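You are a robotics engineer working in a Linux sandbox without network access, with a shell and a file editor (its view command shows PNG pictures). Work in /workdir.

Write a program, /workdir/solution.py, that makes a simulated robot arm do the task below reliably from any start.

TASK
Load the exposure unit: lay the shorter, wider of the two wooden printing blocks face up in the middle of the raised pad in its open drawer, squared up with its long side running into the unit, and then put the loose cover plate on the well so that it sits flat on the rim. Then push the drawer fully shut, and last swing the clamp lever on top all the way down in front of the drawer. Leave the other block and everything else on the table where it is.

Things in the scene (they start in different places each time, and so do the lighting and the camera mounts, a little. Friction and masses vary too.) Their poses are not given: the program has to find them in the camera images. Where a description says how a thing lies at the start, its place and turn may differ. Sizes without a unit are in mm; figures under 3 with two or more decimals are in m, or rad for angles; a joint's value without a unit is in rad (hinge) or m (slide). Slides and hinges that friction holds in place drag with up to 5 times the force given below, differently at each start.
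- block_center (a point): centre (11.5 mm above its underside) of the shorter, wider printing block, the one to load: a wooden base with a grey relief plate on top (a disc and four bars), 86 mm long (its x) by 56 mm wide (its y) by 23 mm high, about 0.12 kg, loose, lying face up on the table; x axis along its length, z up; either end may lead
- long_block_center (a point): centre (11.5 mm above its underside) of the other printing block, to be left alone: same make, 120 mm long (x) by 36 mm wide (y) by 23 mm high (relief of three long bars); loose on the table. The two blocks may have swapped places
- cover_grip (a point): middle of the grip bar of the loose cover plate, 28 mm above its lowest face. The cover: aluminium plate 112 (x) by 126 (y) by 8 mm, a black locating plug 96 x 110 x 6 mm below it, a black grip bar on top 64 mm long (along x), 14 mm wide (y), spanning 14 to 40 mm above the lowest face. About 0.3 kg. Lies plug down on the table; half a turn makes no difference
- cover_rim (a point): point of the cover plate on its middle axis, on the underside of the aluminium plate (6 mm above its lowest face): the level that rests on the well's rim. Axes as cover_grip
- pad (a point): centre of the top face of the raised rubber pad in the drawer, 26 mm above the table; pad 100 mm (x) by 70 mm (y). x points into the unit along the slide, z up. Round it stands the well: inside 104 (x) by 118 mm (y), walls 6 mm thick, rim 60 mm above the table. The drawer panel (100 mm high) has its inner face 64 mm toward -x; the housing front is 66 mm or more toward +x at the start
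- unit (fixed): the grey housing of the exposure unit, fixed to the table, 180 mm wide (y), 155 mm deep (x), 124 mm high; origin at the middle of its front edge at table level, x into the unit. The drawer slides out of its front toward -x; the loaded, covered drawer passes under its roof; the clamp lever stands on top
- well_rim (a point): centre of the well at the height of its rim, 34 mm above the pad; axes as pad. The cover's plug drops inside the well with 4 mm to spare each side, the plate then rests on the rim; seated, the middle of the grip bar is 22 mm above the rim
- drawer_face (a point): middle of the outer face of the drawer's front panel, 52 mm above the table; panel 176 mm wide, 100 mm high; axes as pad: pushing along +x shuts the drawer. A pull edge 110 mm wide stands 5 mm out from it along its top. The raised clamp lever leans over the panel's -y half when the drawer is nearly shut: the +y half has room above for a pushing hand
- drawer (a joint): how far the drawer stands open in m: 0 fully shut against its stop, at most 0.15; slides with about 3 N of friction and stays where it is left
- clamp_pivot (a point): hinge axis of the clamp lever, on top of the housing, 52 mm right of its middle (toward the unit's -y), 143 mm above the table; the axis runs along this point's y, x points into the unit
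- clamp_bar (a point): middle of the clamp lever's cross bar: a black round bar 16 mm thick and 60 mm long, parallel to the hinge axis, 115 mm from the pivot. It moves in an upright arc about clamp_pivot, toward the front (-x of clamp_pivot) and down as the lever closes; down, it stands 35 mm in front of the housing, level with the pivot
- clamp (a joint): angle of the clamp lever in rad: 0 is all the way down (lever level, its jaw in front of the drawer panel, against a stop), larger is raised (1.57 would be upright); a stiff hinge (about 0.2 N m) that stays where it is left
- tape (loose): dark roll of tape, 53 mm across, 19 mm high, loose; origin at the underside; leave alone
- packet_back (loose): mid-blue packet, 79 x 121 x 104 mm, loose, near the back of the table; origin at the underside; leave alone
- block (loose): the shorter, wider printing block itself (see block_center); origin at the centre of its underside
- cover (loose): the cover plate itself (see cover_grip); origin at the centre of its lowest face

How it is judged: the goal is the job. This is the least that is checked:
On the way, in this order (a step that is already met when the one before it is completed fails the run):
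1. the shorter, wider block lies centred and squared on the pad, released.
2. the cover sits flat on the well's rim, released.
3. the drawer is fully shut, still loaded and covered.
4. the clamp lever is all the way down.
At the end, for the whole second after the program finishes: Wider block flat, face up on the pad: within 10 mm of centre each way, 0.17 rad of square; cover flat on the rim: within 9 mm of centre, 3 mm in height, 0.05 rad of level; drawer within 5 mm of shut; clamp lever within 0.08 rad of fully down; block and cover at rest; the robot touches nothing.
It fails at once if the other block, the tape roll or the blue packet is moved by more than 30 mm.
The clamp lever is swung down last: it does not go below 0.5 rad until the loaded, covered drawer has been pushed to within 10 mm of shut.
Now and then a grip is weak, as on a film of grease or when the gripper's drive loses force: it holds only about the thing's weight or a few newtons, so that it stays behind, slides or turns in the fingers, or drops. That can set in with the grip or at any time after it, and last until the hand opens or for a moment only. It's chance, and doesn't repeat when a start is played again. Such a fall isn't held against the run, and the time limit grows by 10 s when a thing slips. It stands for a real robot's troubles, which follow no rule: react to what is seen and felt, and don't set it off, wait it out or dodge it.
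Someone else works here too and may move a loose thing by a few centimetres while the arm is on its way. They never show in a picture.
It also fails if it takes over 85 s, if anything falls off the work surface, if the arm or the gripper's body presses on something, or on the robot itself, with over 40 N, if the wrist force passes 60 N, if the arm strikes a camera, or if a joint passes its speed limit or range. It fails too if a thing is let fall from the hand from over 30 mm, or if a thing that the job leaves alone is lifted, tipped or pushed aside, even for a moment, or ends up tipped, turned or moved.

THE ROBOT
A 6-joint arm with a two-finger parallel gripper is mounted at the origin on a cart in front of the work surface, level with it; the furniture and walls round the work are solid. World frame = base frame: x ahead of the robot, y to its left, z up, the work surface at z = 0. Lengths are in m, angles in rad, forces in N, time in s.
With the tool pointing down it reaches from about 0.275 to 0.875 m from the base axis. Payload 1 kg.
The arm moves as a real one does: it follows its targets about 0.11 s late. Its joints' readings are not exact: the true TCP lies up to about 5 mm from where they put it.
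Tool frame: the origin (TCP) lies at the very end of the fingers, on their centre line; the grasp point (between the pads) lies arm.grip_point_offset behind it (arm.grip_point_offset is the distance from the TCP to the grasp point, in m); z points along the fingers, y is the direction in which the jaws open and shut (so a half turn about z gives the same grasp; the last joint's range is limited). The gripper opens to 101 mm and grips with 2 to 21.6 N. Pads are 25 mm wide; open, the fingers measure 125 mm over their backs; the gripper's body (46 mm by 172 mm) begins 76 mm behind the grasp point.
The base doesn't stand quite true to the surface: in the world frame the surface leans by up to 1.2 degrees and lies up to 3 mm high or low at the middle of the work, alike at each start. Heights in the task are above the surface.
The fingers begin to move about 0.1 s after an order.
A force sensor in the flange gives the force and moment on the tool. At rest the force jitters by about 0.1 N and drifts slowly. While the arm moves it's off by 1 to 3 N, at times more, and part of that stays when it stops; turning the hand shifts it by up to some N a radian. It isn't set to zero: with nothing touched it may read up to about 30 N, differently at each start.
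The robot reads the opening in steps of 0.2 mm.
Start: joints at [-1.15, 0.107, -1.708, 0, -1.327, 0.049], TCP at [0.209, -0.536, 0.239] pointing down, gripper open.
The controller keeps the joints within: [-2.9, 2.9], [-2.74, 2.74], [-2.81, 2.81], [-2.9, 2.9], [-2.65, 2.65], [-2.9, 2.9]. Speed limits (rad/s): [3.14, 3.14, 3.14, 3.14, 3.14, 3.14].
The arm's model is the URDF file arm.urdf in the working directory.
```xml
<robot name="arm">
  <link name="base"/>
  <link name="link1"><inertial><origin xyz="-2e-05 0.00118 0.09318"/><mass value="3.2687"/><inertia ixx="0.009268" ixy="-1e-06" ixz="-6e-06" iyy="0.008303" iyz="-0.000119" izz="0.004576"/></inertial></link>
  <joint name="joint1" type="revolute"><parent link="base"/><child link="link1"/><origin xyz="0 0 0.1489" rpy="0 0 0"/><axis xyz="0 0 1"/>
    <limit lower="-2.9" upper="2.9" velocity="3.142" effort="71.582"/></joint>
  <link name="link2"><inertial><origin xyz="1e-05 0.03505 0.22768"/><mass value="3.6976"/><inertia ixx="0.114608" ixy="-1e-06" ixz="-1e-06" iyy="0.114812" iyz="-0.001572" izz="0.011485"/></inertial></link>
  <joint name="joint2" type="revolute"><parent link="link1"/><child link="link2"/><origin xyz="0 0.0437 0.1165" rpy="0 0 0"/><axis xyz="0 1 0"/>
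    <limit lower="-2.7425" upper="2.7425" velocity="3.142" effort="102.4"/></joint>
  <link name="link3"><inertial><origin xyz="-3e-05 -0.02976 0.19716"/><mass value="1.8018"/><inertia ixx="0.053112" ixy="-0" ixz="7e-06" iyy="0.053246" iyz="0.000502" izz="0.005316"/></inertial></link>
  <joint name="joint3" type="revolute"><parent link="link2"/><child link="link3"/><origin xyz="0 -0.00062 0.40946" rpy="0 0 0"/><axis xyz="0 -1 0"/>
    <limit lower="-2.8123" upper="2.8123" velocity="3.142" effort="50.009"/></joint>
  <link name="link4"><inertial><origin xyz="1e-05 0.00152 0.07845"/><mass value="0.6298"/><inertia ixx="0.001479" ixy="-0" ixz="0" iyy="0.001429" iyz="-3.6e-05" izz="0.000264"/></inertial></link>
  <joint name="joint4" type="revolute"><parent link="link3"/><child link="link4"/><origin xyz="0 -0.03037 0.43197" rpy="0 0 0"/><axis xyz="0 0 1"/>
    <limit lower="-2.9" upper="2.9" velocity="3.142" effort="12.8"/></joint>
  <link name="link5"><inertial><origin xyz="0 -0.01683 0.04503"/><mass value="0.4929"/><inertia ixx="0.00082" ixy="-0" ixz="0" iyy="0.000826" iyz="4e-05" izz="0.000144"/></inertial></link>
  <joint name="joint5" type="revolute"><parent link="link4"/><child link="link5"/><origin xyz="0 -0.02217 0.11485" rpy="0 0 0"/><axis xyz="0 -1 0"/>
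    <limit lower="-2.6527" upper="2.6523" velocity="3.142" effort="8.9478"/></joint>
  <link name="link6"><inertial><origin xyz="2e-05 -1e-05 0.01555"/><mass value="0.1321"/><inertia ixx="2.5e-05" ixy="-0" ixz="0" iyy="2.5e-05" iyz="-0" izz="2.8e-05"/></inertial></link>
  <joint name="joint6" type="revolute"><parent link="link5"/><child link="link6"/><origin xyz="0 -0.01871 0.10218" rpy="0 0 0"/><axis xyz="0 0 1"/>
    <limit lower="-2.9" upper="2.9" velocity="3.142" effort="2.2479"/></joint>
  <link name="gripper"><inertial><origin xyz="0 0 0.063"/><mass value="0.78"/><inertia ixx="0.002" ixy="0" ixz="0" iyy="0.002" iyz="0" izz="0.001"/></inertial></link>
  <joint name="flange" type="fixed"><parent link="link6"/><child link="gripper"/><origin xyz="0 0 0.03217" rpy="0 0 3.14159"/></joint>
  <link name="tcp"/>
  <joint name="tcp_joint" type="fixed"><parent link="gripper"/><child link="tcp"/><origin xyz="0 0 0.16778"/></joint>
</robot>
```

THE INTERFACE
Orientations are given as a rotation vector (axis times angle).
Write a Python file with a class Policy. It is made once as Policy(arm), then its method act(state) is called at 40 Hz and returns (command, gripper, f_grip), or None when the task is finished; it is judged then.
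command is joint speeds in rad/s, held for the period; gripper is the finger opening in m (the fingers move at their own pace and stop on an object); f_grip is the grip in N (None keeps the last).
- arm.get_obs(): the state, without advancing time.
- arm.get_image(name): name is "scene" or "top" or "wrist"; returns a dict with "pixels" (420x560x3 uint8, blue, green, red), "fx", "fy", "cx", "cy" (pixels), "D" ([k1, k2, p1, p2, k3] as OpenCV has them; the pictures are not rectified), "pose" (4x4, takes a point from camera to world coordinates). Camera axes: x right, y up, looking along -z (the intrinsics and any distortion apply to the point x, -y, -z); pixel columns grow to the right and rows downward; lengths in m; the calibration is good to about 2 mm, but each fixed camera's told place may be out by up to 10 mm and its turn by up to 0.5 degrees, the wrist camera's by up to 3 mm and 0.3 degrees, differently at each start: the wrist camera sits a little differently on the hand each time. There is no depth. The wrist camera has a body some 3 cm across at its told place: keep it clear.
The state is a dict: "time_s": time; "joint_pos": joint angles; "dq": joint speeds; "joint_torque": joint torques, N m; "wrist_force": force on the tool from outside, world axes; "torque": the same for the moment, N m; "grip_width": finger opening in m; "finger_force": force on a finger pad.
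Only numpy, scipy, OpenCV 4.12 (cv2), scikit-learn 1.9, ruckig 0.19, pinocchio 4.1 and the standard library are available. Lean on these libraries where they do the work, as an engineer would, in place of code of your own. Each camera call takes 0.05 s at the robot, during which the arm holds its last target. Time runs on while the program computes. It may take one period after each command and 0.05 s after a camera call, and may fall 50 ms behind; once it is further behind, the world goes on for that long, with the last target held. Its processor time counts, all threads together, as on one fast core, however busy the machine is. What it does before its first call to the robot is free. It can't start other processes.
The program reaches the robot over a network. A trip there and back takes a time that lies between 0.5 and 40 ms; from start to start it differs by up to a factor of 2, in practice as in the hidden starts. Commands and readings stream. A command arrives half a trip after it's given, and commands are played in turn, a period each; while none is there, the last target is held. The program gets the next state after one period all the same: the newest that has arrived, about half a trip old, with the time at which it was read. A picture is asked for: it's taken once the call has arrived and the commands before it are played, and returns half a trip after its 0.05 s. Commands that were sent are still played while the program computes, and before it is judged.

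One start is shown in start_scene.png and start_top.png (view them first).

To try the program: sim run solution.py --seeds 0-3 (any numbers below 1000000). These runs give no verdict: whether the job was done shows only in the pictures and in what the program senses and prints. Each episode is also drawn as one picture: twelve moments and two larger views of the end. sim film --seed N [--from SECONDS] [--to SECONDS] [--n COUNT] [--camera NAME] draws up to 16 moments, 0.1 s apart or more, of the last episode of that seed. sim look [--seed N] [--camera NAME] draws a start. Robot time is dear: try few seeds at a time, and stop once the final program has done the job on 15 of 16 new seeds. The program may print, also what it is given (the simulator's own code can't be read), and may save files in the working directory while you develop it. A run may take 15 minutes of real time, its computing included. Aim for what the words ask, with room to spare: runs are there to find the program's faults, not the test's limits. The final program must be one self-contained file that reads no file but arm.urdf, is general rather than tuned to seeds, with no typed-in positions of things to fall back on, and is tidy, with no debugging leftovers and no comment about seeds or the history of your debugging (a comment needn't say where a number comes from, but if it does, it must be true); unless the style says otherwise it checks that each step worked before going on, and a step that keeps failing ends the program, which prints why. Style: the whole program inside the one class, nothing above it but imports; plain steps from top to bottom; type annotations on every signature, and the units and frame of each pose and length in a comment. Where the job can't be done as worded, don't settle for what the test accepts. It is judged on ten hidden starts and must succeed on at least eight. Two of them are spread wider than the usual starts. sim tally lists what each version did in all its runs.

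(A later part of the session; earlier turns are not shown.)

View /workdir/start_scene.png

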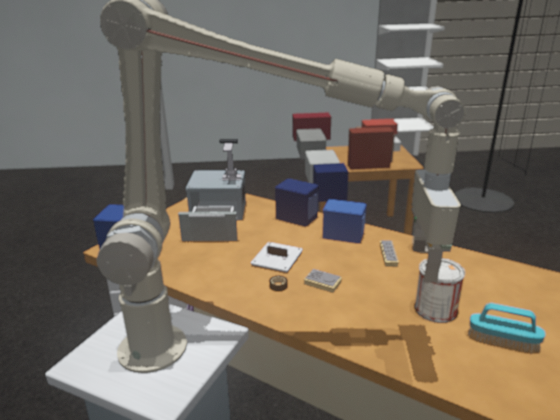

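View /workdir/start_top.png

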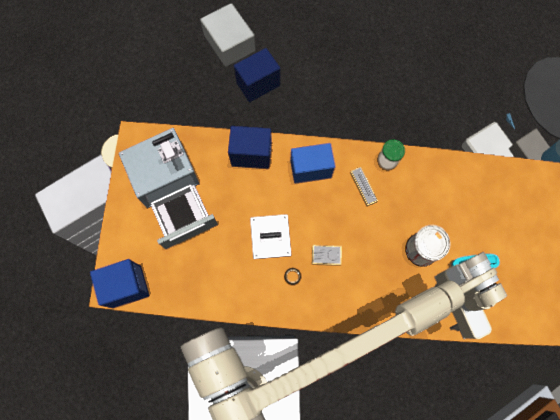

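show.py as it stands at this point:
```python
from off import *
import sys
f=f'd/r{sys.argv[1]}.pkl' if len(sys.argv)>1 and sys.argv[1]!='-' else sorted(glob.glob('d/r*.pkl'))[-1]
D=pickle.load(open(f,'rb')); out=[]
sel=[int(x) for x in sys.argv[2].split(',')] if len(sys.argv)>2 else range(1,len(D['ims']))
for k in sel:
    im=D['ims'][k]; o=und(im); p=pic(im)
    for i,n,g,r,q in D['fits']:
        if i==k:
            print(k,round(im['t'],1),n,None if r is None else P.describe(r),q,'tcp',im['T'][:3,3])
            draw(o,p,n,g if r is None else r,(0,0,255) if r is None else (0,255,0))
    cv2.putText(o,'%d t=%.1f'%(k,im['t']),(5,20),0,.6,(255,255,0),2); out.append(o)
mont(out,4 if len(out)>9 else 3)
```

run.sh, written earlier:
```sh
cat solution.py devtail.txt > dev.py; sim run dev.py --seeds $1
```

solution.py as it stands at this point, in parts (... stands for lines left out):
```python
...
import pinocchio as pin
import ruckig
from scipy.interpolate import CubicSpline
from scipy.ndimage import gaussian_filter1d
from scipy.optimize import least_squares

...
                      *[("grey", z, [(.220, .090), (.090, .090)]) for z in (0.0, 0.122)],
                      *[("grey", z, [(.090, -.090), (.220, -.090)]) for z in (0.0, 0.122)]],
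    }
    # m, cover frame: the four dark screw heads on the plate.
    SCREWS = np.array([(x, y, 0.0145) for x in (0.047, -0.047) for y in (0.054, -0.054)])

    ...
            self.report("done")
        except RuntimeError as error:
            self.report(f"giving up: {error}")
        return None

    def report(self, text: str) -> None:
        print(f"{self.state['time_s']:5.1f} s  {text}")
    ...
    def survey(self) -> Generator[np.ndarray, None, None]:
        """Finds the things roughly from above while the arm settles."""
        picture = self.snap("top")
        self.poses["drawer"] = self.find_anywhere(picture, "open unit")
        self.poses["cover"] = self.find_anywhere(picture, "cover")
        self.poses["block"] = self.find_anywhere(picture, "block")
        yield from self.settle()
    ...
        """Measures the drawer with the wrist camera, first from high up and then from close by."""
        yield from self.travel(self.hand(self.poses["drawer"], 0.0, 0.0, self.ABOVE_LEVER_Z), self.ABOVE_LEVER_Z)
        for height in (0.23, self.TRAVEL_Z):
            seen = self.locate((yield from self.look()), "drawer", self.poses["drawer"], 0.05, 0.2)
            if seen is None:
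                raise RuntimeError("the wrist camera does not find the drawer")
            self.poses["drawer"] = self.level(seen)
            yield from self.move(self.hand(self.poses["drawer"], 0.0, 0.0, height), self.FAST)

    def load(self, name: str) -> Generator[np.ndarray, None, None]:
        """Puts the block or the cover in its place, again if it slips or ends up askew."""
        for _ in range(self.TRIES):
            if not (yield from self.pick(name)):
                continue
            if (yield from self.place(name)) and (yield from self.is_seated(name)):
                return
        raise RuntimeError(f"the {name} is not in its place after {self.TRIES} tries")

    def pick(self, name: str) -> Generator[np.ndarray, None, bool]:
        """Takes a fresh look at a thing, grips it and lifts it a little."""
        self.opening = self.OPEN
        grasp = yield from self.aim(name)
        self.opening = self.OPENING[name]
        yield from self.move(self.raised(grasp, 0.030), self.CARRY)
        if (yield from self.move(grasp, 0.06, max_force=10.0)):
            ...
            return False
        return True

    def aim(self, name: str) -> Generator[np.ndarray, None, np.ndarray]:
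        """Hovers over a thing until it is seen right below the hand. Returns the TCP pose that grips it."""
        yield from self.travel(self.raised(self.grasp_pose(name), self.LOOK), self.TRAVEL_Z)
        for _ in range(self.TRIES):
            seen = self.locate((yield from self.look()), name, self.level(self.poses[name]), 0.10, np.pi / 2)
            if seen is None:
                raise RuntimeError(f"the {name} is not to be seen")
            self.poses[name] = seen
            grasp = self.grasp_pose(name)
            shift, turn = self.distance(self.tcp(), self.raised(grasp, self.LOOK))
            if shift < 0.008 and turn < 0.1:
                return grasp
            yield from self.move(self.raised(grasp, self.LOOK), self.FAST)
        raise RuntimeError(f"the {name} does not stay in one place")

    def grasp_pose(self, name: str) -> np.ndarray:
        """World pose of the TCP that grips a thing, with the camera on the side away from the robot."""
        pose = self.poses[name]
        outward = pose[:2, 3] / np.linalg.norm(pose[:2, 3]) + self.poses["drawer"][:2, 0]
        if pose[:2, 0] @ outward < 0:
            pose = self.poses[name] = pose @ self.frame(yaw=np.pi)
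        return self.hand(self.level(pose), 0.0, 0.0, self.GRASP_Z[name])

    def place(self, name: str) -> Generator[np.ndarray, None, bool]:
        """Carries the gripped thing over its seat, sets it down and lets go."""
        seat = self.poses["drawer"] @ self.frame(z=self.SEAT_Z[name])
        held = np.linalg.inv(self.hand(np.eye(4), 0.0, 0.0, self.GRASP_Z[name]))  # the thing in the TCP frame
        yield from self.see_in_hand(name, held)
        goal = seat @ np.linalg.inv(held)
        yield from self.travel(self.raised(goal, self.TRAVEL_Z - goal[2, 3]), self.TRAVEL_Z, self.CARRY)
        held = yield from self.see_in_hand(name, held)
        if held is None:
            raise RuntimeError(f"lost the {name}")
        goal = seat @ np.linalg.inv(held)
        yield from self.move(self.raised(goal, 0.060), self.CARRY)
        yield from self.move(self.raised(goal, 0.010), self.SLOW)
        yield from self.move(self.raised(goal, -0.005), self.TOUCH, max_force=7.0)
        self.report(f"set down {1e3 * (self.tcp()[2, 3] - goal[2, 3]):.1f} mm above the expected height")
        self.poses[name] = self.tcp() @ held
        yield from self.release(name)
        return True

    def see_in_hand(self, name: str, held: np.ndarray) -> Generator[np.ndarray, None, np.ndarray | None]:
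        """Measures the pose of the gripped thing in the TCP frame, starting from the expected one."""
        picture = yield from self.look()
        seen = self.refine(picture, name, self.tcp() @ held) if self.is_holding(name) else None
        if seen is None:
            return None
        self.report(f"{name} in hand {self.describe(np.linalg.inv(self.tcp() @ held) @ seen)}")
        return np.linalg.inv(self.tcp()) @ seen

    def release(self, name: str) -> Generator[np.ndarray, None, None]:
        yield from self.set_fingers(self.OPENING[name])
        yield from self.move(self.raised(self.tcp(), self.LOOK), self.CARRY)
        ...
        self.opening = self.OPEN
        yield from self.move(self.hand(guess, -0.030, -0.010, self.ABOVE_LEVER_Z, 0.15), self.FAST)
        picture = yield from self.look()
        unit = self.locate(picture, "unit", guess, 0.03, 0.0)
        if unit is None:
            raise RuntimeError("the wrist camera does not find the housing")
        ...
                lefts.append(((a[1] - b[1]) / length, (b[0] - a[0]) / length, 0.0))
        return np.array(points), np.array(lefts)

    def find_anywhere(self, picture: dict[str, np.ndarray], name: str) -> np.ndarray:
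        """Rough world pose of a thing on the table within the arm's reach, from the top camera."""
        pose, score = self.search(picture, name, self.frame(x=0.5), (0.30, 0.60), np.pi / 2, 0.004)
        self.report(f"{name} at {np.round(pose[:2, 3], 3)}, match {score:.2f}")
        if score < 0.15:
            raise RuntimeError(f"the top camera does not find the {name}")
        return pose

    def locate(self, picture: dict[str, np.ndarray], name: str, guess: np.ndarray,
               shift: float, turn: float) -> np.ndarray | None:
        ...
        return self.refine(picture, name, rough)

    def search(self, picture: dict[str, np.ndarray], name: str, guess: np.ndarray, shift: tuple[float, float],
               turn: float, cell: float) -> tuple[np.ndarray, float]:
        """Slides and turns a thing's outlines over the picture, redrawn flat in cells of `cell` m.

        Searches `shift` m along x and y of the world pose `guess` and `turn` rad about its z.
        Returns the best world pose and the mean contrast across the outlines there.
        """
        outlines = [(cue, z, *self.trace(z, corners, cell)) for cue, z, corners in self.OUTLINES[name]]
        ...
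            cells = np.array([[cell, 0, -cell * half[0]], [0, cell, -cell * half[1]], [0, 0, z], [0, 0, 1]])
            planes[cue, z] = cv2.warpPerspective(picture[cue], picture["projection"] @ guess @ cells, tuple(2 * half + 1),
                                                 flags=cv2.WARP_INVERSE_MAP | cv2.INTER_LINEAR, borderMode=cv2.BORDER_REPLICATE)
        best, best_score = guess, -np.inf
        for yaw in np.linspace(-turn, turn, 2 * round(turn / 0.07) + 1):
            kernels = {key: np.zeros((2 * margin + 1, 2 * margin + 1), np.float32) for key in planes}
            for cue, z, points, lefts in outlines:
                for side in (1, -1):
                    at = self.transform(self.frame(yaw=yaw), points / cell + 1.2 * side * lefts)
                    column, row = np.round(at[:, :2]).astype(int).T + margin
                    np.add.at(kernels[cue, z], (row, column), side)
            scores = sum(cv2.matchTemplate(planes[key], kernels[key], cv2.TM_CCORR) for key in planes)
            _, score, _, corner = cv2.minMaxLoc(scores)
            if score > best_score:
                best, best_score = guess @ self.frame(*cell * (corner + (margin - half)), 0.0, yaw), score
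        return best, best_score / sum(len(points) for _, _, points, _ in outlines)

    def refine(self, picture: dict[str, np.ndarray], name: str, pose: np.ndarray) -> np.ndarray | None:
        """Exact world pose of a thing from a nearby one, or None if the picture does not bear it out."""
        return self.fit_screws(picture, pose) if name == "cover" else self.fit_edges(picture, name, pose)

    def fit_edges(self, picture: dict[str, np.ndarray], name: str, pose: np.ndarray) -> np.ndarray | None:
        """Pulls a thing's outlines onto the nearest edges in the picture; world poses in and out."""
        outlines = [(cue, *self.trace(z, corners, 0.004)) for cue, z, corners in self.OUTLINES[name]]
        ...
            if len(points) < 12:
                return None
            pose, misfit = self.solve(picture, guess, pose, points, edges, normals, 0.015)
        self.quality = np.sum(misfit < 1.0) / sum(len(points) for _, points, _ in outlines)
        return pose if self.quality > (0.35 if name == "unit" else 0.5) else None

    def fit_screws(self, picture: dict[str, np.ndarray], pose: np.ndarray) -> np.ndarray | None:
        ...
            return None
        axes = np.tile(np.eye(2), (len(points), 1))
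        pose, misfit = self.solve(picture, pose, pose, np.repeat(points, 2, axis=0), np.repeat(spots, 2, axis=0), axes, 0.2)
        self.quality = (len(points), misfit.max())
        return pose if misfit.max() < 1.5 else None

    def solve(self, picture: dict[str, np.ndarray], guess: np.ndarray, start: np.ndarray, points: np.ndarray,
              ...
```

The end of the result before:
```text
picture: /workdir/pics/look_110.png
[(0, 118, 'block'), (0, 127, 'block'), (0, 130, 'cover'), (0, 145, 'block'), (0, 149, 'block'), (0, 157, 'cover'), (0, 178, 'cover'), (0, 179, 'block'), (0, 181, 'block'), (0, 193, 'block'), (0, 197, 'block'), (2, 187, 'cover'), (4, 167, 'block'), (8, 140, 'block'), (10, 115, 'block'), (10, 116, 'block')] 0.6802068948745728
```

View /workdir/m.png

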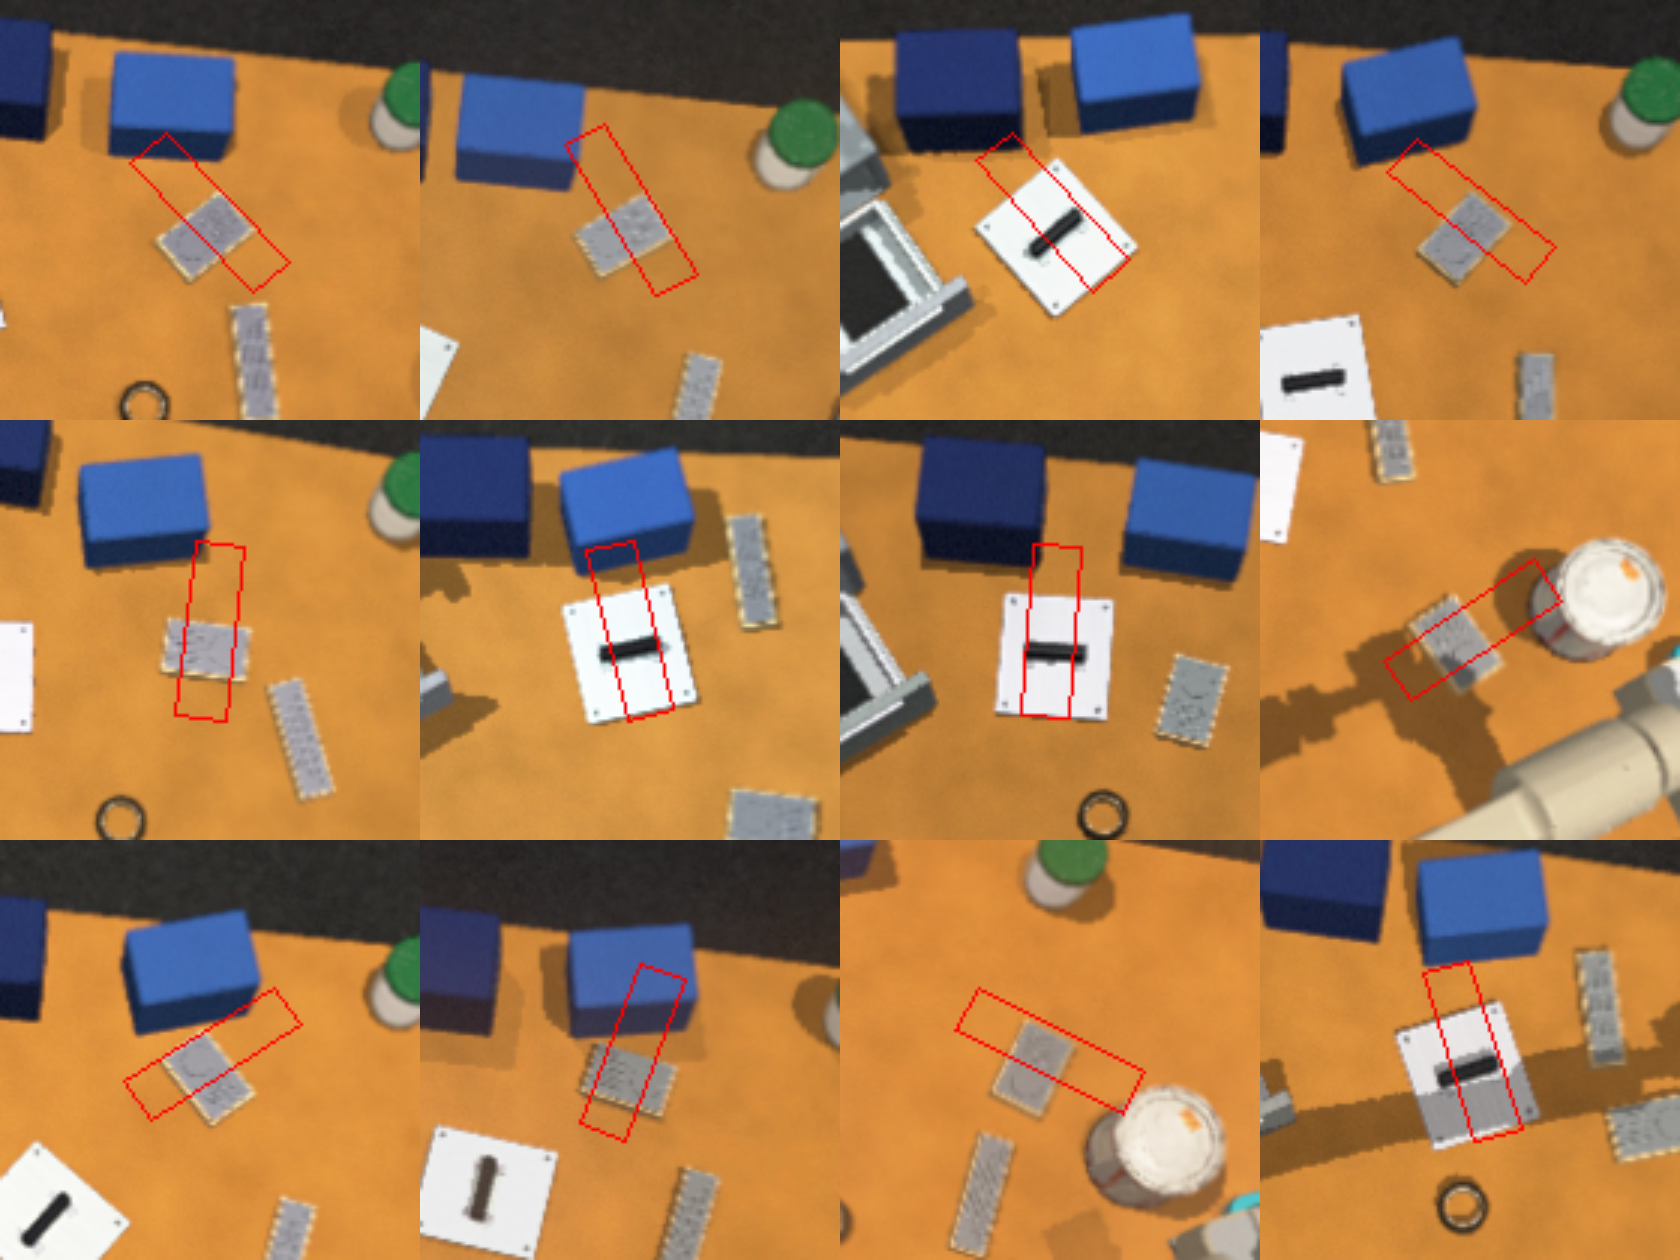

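```bash
cd /workdir; cat > edit.py <<'E'
import re
def sub(s,name,new):
    """replace method `name` by text new"""
    m=re.search(r'^    def '+name+r'\(.*?(?=^    def |^    @|^    # ---|\Z)',s,re.S|re.M); assert m,name
    return s[:m.start()]+(new.strip('\n')+'\n\n' if new else '')+s[m.end():]
def rep(s,a,b):
    assert a in s,a
    return s.replace(a,b)
E
python - <<'E'
from edit import *
s=open('solution.py').read()
s=rep(s,'import gaussian_filter1d','import gaussian_filter1d, maximum_filter')
s=sub(s,'find_anywhere','''
    def find_anywhere(self, picture: dict[str, np.ndarray], name: str) -> np.ndarray:
        """Rough world pose of a thing on the table within the arm's reach, from the top camera."""
        pose, contrast = self.search(picture, name, self.frame(x=0.5), (0.32, 0.62), np.pi / 2, 0.004)[0]
        if contrast < 0.2:
            raise RuntimeError(f"the top camera does not find the {name}")
        return pose
''')
s=sub(s,'locate','''
    def locate(self, picture: dict[str, np.ndarray], name: str, guesses: list[np.ndarray],
               shift: float, turn: float) -> np.ndarray | None:
        """Exact world pose of a thing that lies within `shift` m and `turn` rad of one of some world poses."""
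        best, best_support = None, self.SUPPORT[name]
        for guess in guesses:
            for rough, _ in self.search(picture, name, guess, (shift, shift), turn, 0.002):
                pose, support = self.refine(picture, name, rough)
                if support > best_support:
                    best, best_support = pose, support
                if best_support > 0.9:
                    return best
        return best
''')
s=rep(s,'cell: float) -> tuple[np.ndarray, float]:','cell: float) -> list[tuple[np.ndarray, float]]:')
s=rep(s,'Returns the best world pose and the mean contrast across the outlines there.','Returns the best few world poses, each with the mean contrast across the outlines there.')
s=rep(s,'''        best, best_score = guess, -np.inf
        for yaw in np.linspace(-turn, turn, 2 * round(turn / 0.07) + 1):
''','''        yaws, scores = np.linspace(-turn, turn, 2 * round(turn / 0.07) + 1), []
        for yaw in yaws:
''')
s=rep(s,'1.2 * side * lefts','side * lefts')
a=s.index('            scores = sum(cv2.match'); b=s.index('    def refine(')
s=s[:a]+'''            scores.append(sum(cv2.matchTemplate(planes[key], kernels[key], cv2.TM_CCORR) for key in planes))
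        best, best_yaw = np.max(scores, axis=0), yaws[np.argmax(scores, axis=0)]
        peaks = sorted(zip(*np.nonzero(best == maximum_filter(best, 9))), key=lambda peak: -best[peak])[:8]
        count = sum(len(points) for _, _, points, _ in outlines)
        return [(guess @ self.frame(*cell * (np.flip(peak) + margin - half), 0.0, best_yaw[peak]), best[peak] / count)
                for peak in peaks]

'''+s[b:]
s=sub(s,'refine','''
    def refine(self, picture: dict[str, np.ndarray], name: str, pose: np.ndarray) -> tuple[np.ndarray, float]:
        """Exact world pose of a thing from a nearby one, and the share of its features that bear it out."""
        return self.fit_screws(picture, pose) if name == "cover" else self.fit_edges(picture, name, pose)
''')
s=rep(s,'name: str, pose: np.ndarray) -> np.ndarray | None:\n        """Pulls','name: str, pose: np.ndarray) -> tuple[np.ndarray, float]:\n        """Pulls')
s=rep(s,'pose: np.ndarray) -> np.ndarray | None:\n        """Fits','pose: np.ndarray) -> tuple[np.ndarray, float]:\n        """Fits')
s=rep(s,'< 12:\n                return None','< 12:\n                return pose, 0.0')
s=rep(s,'< 3:\n            return None','< 3:\n            return pose, 0.0')
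s=rep(s,'''        self.quality = np.sum(misfit < 1.0) / sum(len(points) for _, points, _ in outlines)
        return pose if self.quality > (0.35 if name == "unit" else 0.5) else None''','''        return pose, np.sum(misfit < 1.0) / sum(len(points) for _, points, _ in outlines)''')
s=rep(s,'''        self.quality = (len(points), misfit.max())
        return pose if misfit.max() < 1.5 else None''','''        return pose, np.sum(misfit < 0.7) / (2 * len(self.SCREWS))''')
s=rep(s,'''    # m, cover frame: the four''','''    # Share of a thing's features that a picture must show for the thing to count as seen.
    SUPPORT = {"block": 0.6, "cover": 0.8, "drawer": 0.55, "unit": 0.35}
    # m, cover frame: the four''')
s=rep(s,'"drawer", self.poses["drawer"], 0.05, 0.2)','"drawer", [self.poses["drawer"]], 0.05, 0.2)')
s=rep(s,'"unit", guess, 0.03, 0.0)','"unit", [guess], 0.03, 0.0)')
s=sub(s,'load','''
    def load(self, name: str) -> Generator[np.ndarray, None, None]:
        """Puts the block or the cover in its place, again if it slips or ends up askew."""
        for _ in range(self.TRIES):
            grasp = yield from self.aim(name)
            if self.is_seated(name):
                return
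            held = yield from self.pick(name, grasp)
            if held is not None:
                yield from self.place(name, grasp, held)
        yield from self.aim(name)
        if not self.is_seated(name):
            raise RuntimeError(f"the {name} is not in its place after {self.TRIES} tries")
''')
s=sub(s,'pick','''
    def pick(self, name: str, grasp: np.ndarray) -> Generator[np.ndarray, None, np.ndarray | None]:
        """Grips a thing at the world TCP pose `grasp` and lifts it a little.

        Returns the thing's pose in the TCP frame, or None with the hand open again if the grip is no good.
        """
        held = np.linalg.inv(grasp) @ self.poses[name]
        self.opening = self.OPENING[name]
        yield from self.move(grasp @ self.frame(z=-0.040), self.CARRY)
        yield from self.move(grasp, 0.05, max_force=8.0)
        if self.distance(self.tcp(), grasp)[0] > 0.006:
            self.report(f"the hand met something on its way down to the {name}")
            yield from self.release(name)
            return None
        yield from self.set_fingers(0.0)
        if self.is_holding(name):
            yield from self.move(self.raised(grasp, 0.020), self.SLOW)
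            seen = yield from self.see_in_hand(name, held)
            if seen is not None and self.distance(seen, held)[0] < 0.006 and self.distance(seen, held)[1] < 0.15:
                return seen
        self.report(f"the grip on the {name} is no good")
        if self.is_holding(name):
            yield from self.move(grasp, 0.03, max_force=8.0)
        yield from self.release(name)
        return None
''')
s=sub(s,'aim','''
    def aim(self, name: str) -> Generator[np.ndarray, None, np.ndarray]:
        """Hovers over a thing until it is seen right below the hand. Returns the world TCP pose that grips it."""
        self.opening = self.OPEN
        yield from self.travel(self.hover_pose(name), self.TRAVEL_Z)
        for _ in range(self.TRIES):
            picture = yield from self.look()
            seen = self.locate(picture, name, [self.level(self.poses[name])], 0.08, np.pi / 2)
            self.poses[name] = self.facing_out(seen if seen is not None else (yield from self.recover(name)))
            shift, turn = self.distance(self.tcp(), self.hover_pose(name))
            if seen is not None and shift < 0.012 and turn < 0.15:
                self.update_drawer(picture)
                tilted = self.poses[name][2, 2] < np.cos(0.1)
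                return self.hand(self.poses[name] if tilted else self.level(self.poses[name]), 0.0, 0.0, self.GRASP_Z[name])
            yield from self.travel(self.hover_pose(name), self.TRAVEL_Z)
        raise RuntimeError(f"the {name} is not seen clearly enough to grip it")

    def recover(self, name: str) -> Generator[np.ndarray, None, np.ndarray]:
        """Searches widely from higher up for a thing that is not where it was. Returns its world pose."""
        self.report(f"searching for the {name}")
        yield from self.move(self.raised(self.tcp(), 0.24 - self.tcp()[2, 3]), self.FAST)
        guesses = [self.frame(*self.poses[name][:2, 3], z) for z in (0.0, 0.025, 0.055)]
        seen = self.locate((yield from self.look()), name, guesses, 0.20, np.pi / 2)
        if seen is None:
            raise RuntimeError(f"the {name} is lost from view or no longer lies face up")
        return seen

    def facing_out(self, pose: np.ndarray) -> np.ndarray:
        """A thing's world pose, given a half turn if that points its x further away from the robot."""
        outward = pose[:2, 3] / np.linalg.norm(pose[:2, 3]) + self.poses["drawer"][:2, 0]
        return pose if pose[:2, 0] @ outward > 0 else pose @ self.frame(yaw=np.pi)

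    def hover_pose(self, name: str) -> np.ndarray:
        """World pose of the TCP for a close look at a thing."""
        return self.hand(self.facing_out(self.level(self.poses[name])), 0.0, 0.0, self.GRASP_Z[name] + self.LOOK)

    def update_drawer(self, picture: dict[str, np.ndarray]) -> None:
        """Measures the drawer afresh if the hand is right above it, since a knock can move it."""
        if np.linalg.norm(self.tcp()[:2, 3] - self.poses["drawer"][:2, 3]) < 0.015:
            seen, support = self.refine(picture, "drawer", self.poses["drawer"])
            if support > 0.75:
                self.poses["drawer"] = self.level(seen)
''')
s=sub(s,'grasp_pose','')
s=sub(s,'place','''
    def place(self, name: str, grasp: np.ndarray, held: np.ndarray) -> Generator[np.ndarray, None, None]:
        """Carries the thing that was gripped at the world TCP pose `grasp` to its seat and lets go.

        `held` is its pose in the TCP frame. A thing that turns in the fingers is put back where it came from.
        """
        seat = self.poses["drawer"] @ self.frame(z=self.SEAT_Z[name])
        above = self.hand(self.poses["drawer"], 0.0, 0.0, self.TRAVEL_Z)
        if not (yield from self.carry(name, self.travel(above, self.TRAVEL_Z, self.CARRY))):
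            return
        seen = yield from self.see_in_hand(name, held)
        if seen is None or self.distance(seen, held)[1] > 0.2:
            self.report(f"the {name} has turned in the fingers")
            way = self.put_back(grasp)
        else:
            way = self.lower(seat @ np.linalg.inv(seen))
        if (yield from self.carry(name, way)):
            self.poses[name] = self.level(self.tcp() @ held)
            yield from self.release(name)

    def lower(self, goal: np.ndarray) -> Generator[np.ndarray, None, None]:
        """Lowers the load straight down to about the world TCP pose `goal`, until it is felt to touch."""
        yield from self.move(self.raised(goal, 0.065), self.CARRY)
        yield from self.move(self.raised(goal, 0.010), self.SLOW)
        yield from self.move(self.raised(goal, -0.005), self.TOUCH, max_force=7.0)
        self.report(f"set down {1e3 * (self.tcp()[2, 3] - goal[2, 3]):.1f} mm above the expected height")

    def put_back(self, grasp: np.ndarray) -> Generator[np.ndarray, None, None]:
        """Returns the load to the world TCP pose at which it was gripped."""
        yield from self.travel(self.raised(grasp, 0.050), self.TRAVEL_Z, self.CARRY)
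        yield from self.move(grasp, 0.03, max_force=15.0)

    def carry(self, name: str, way: Generator[np.ndarray, None, None]) -> Generator[np.ndarray, None, bool]:
        """Runs a motion while the thing stays in the fingers. If it drops, stops, notes where, and returns False."""
        speeds = np.zeros(6)
        while self.is_holding(name):
            command = next(way, None)
            if command is None:
                return True
            speeds = command
            yield speeds
        self.report(f"the {name} has dropped")
        self.poses[name] = self.raised(self.level(self.tcp()), -self.tcp()[2, 3])
        for share in np.linspace(1.0, 0.0, 8)[1:]:
            yield self.command(self.target + share * speeds * self.PERIOD)
        yield from self.settle()
        yield from self.move(self.raised(self.tcp(), max(0.0, self.TRAVEL_Z - self.tcp()[2, 3])), self.CARRY)
        yield from self.set_fingers(self.OPEN)
        self.poses[name] = yield from self.recover(name)
        return False
''')
s=sub(s,'see_in_hand','''
    def see_in_hand(self, name: str, held: np.ndarray) -> Generator[np.ndarray, None, np.ndarray | None]:
        """Pose of the gripped thing in the TCP frame, measured near the expected one; None if it is not there."""
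        picture = yield from self.look()
        seen = self.locate(picture, name, [self.tcp() @ held], 0.015, 0.0) if self.is_holding(name) else None
        if seen is None:
            return None
        self.report(f"{name} in hand {self.describe(np.linalg.inv(self.tcp() @ held) @ seen)}")
        return np.linalg.inv(self.tcp()) @ seen
''')
s=sub(s,'is_seated','''
    def is_seated(self, name: str) -> bool:
        """Whether the thing, as last seen, lies where it belongs."""
        off = np.linalg.inv(self.poses["drawer"] @ self.frame(z=self.SEAT_Z[name])) @ self.poses[name]  # seat frame
        self.report(f"the {name} lies off its seat by {self.describe(off)}")
        errors = (np.abs(off[:2, 3]).max(), abs(off[2, 3]), abs(np.arcsin(off[1, 0])), np.arccos(off[2, 2]))
        return all(error < limit for error, limit in zip(errors, self.TOLERANCE[name]))
''')
open('solution.py','w').write(s)
t=open('devtail.txt').read()
t=rep(t,"s.quality=None; r=super().refine(pic,name,pose); s.fits.append((len(s.ims)-1,name,pose,r,s.quality)); return r","r=super().refine(pic,name,pose); s.fits.append((len(s.ims)-1,name,pose,r[0] if r[1]>s.SUPPORT[name] else None,round(r[1],2))); return r")
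open('devtail.txt','w').write(t)
E
sh run.sh 0; python show.py
```

View /workdir/m.png

```text
seed 0: ran (47.71 s, 0.26 s of it while the program computed)
  peaks (forces smoothed over 0.04 s; joint_speed as a share of its limit): {'wrist_N': 25.73, 'joint_speed': 0.53}
  printed:
    id 2220326
      7.1 s  the block lies off its seat by [-210.5 -495.1  -30. ] mm, [ 0.023  0.008 -1.887] rad
     10.1 s  block in hand [ 0.1 -0.7  1. ] mm, [ 0.006 -0.001  0.002] rad
     12.8 s  block in hand [-0.  -0.3 -0.2] mm, [-0.003 -0.006 -0.   ] rad
     15.3 s  set down -1.0 mm above the expected height
     16.8 s  the block lies off its seat by [ 0.4  0.2 -1.5] mm, [-0.    -0.011 -0.001] rad
     18.9 s  the cover lies off its seat by [-156.2 -193.1  -54.2] mm, [ 0.004 -0.012 -0.034] rad
     22.4 s  cover in hand [-0.1 -1.  -1.2] mm, [0.002 0.003 0.004] rad
     24.4 s  cover in hand [0.3 0.1 0.3] mm, [ 0.006 -0.002 -0.001] rad
     26.7 s  set down 2.2 mm above the expected height
     28.4 s  the cover lies off its seat by [2.6 0.4 2. ] mm, [-0.    -0.011  0.001] rad
     29.4 s  unit [-2.3  0.1  0.8] mm, [-0.003  0.     0.001] rad
     29.4 s  the drawer is 142.5 mm open, the lever stands at 1.46 rad
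     35.7 s  push ended at 1.5
     38.0 s  unit [ 0.1  1.  -0.8] mm, [ 0.004 -0.004 -0.003] rad
     38.0 s  the drawer is 2.0 mm open, the lever stands at 1.46 rad
     44.2 s  sweep ended at [12.3  0.6  0.4] mm, [-0.002  0.031  0.   ] rad
     46.4 s  the lever stands at 0.10 rad
     46.4 s  done
seed 0 drawn, picture: /workdir/pics/film_5_0.png
1 run
1 3.3 drawer [509.6 211.8   4.6] mm, [-0.004 -0.019  0.398] rad 0.92 tcp [0.5243 0.2129 0.3143]
2 4.3 drawer [509.5 211.8   2.5] mm, [-0.    -0.015  0.397] rad 0.99 tcp [0.5106 0.2121 0.2343]
3 7.1 block [ 506.8 -326.3   -1.6] mm, [ 0.02   0.012 -1.49 ] rad 1.0 tcp [ 0.5125 -0.3273  0.1073]
4 10.1 block [ 504.8 -326.3   18.7] mm, [ 0.024  0.009 -1.488] rad 0.97 tcp [ 0.5055 -0.3261  0.0247]
5 12.8 block [510.1 210.7 156.7] mm, [0.006 0.014 0.399] rad 0.98 tcp [0.5097 0.2115 0.1629]
6 16.8 block [510.5 212.6  26.4] mm, [ 0.002 -0.011  0.395] rad 1.0 tcp [0.5111 0.2135 0.1342]
6 16.8 drawer [510.2 212.2   1.9] mm, [ 0.002 -0.019  0.396] rad 0.89 tcp [0.5111 0.2135 0.1342]
7 18.9 cover [440.6 -26.2   1.7] mm, [ 0.006 -0.011  0.362] rad 1.0 tcp [ 0.4481 -0.024   0.1202]
8 22.4 cover [442.  -27.3  21.3] mm, [ 0.008 -0.011  0.366] rad 1.0 tcp [ 0.4416 -0.0263  0.0425]
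9 24.4 cover [509.3 210.7 139.2] mm, [ 0.013 -0.004  0.399] rad 1.0 tcp [0.5089 0.2115 0.1601]
10 28.4 cover [512.4 213.6  57.9] mm, [ 0.002 -0.011  0.397] rad 1.0 tcp [0.5133 0.2142 0.1789]
10 28.4 drawer None 0.37 tcp [0.5133 0.2142 0.1789]
11 29.4 unit [580.  241.5   2.7] mm, [-0.003 -0.     0.397] rad 0.55 tcp [0.558  0.2212 0.3021]
11 29.4 unit [591.6 232.2  -4.3] mm, [ 0.011 -0.063  0.397] rad 0.36 tcp [0.558  0.2212 0.3021]
11 29.4 unit None 0.0 tcp [0.558  0.2212 0.3021]
11 29.4 unit None 0.0 tcp [0.558  0.2212 0.3021]
11 29.4 unit None 0.0 tcp [0.558  0.2212 0.3021]
12 38.0 unit [579.7 242.5   1.9] mm, [ 0.005 -0.003  0.394] rad 0.48 tcp [0.5564 0.221  0.3023]
12 38.0 unit None 0.3 tcp [0.5564 0.221  0.3023]
12 38.0 unit None 0.27 tcp [0.5564 0.221  0.3023]
12 38.0 unit None 0.16 tcp [0.5564 0.221  0.3023]
12 38.0 unit None 0.14 tcp [0.5564 0.221  0.3023]
12 38.0 unit None 0.05 tcp [0.5564 0.221  0.3023]
12 38.0 unit None 0.0 tcp [0.5564 0.221  0.3023]
12 38.0 unit None 0.0 tcp [0.5564 0.221  0.3023]
```

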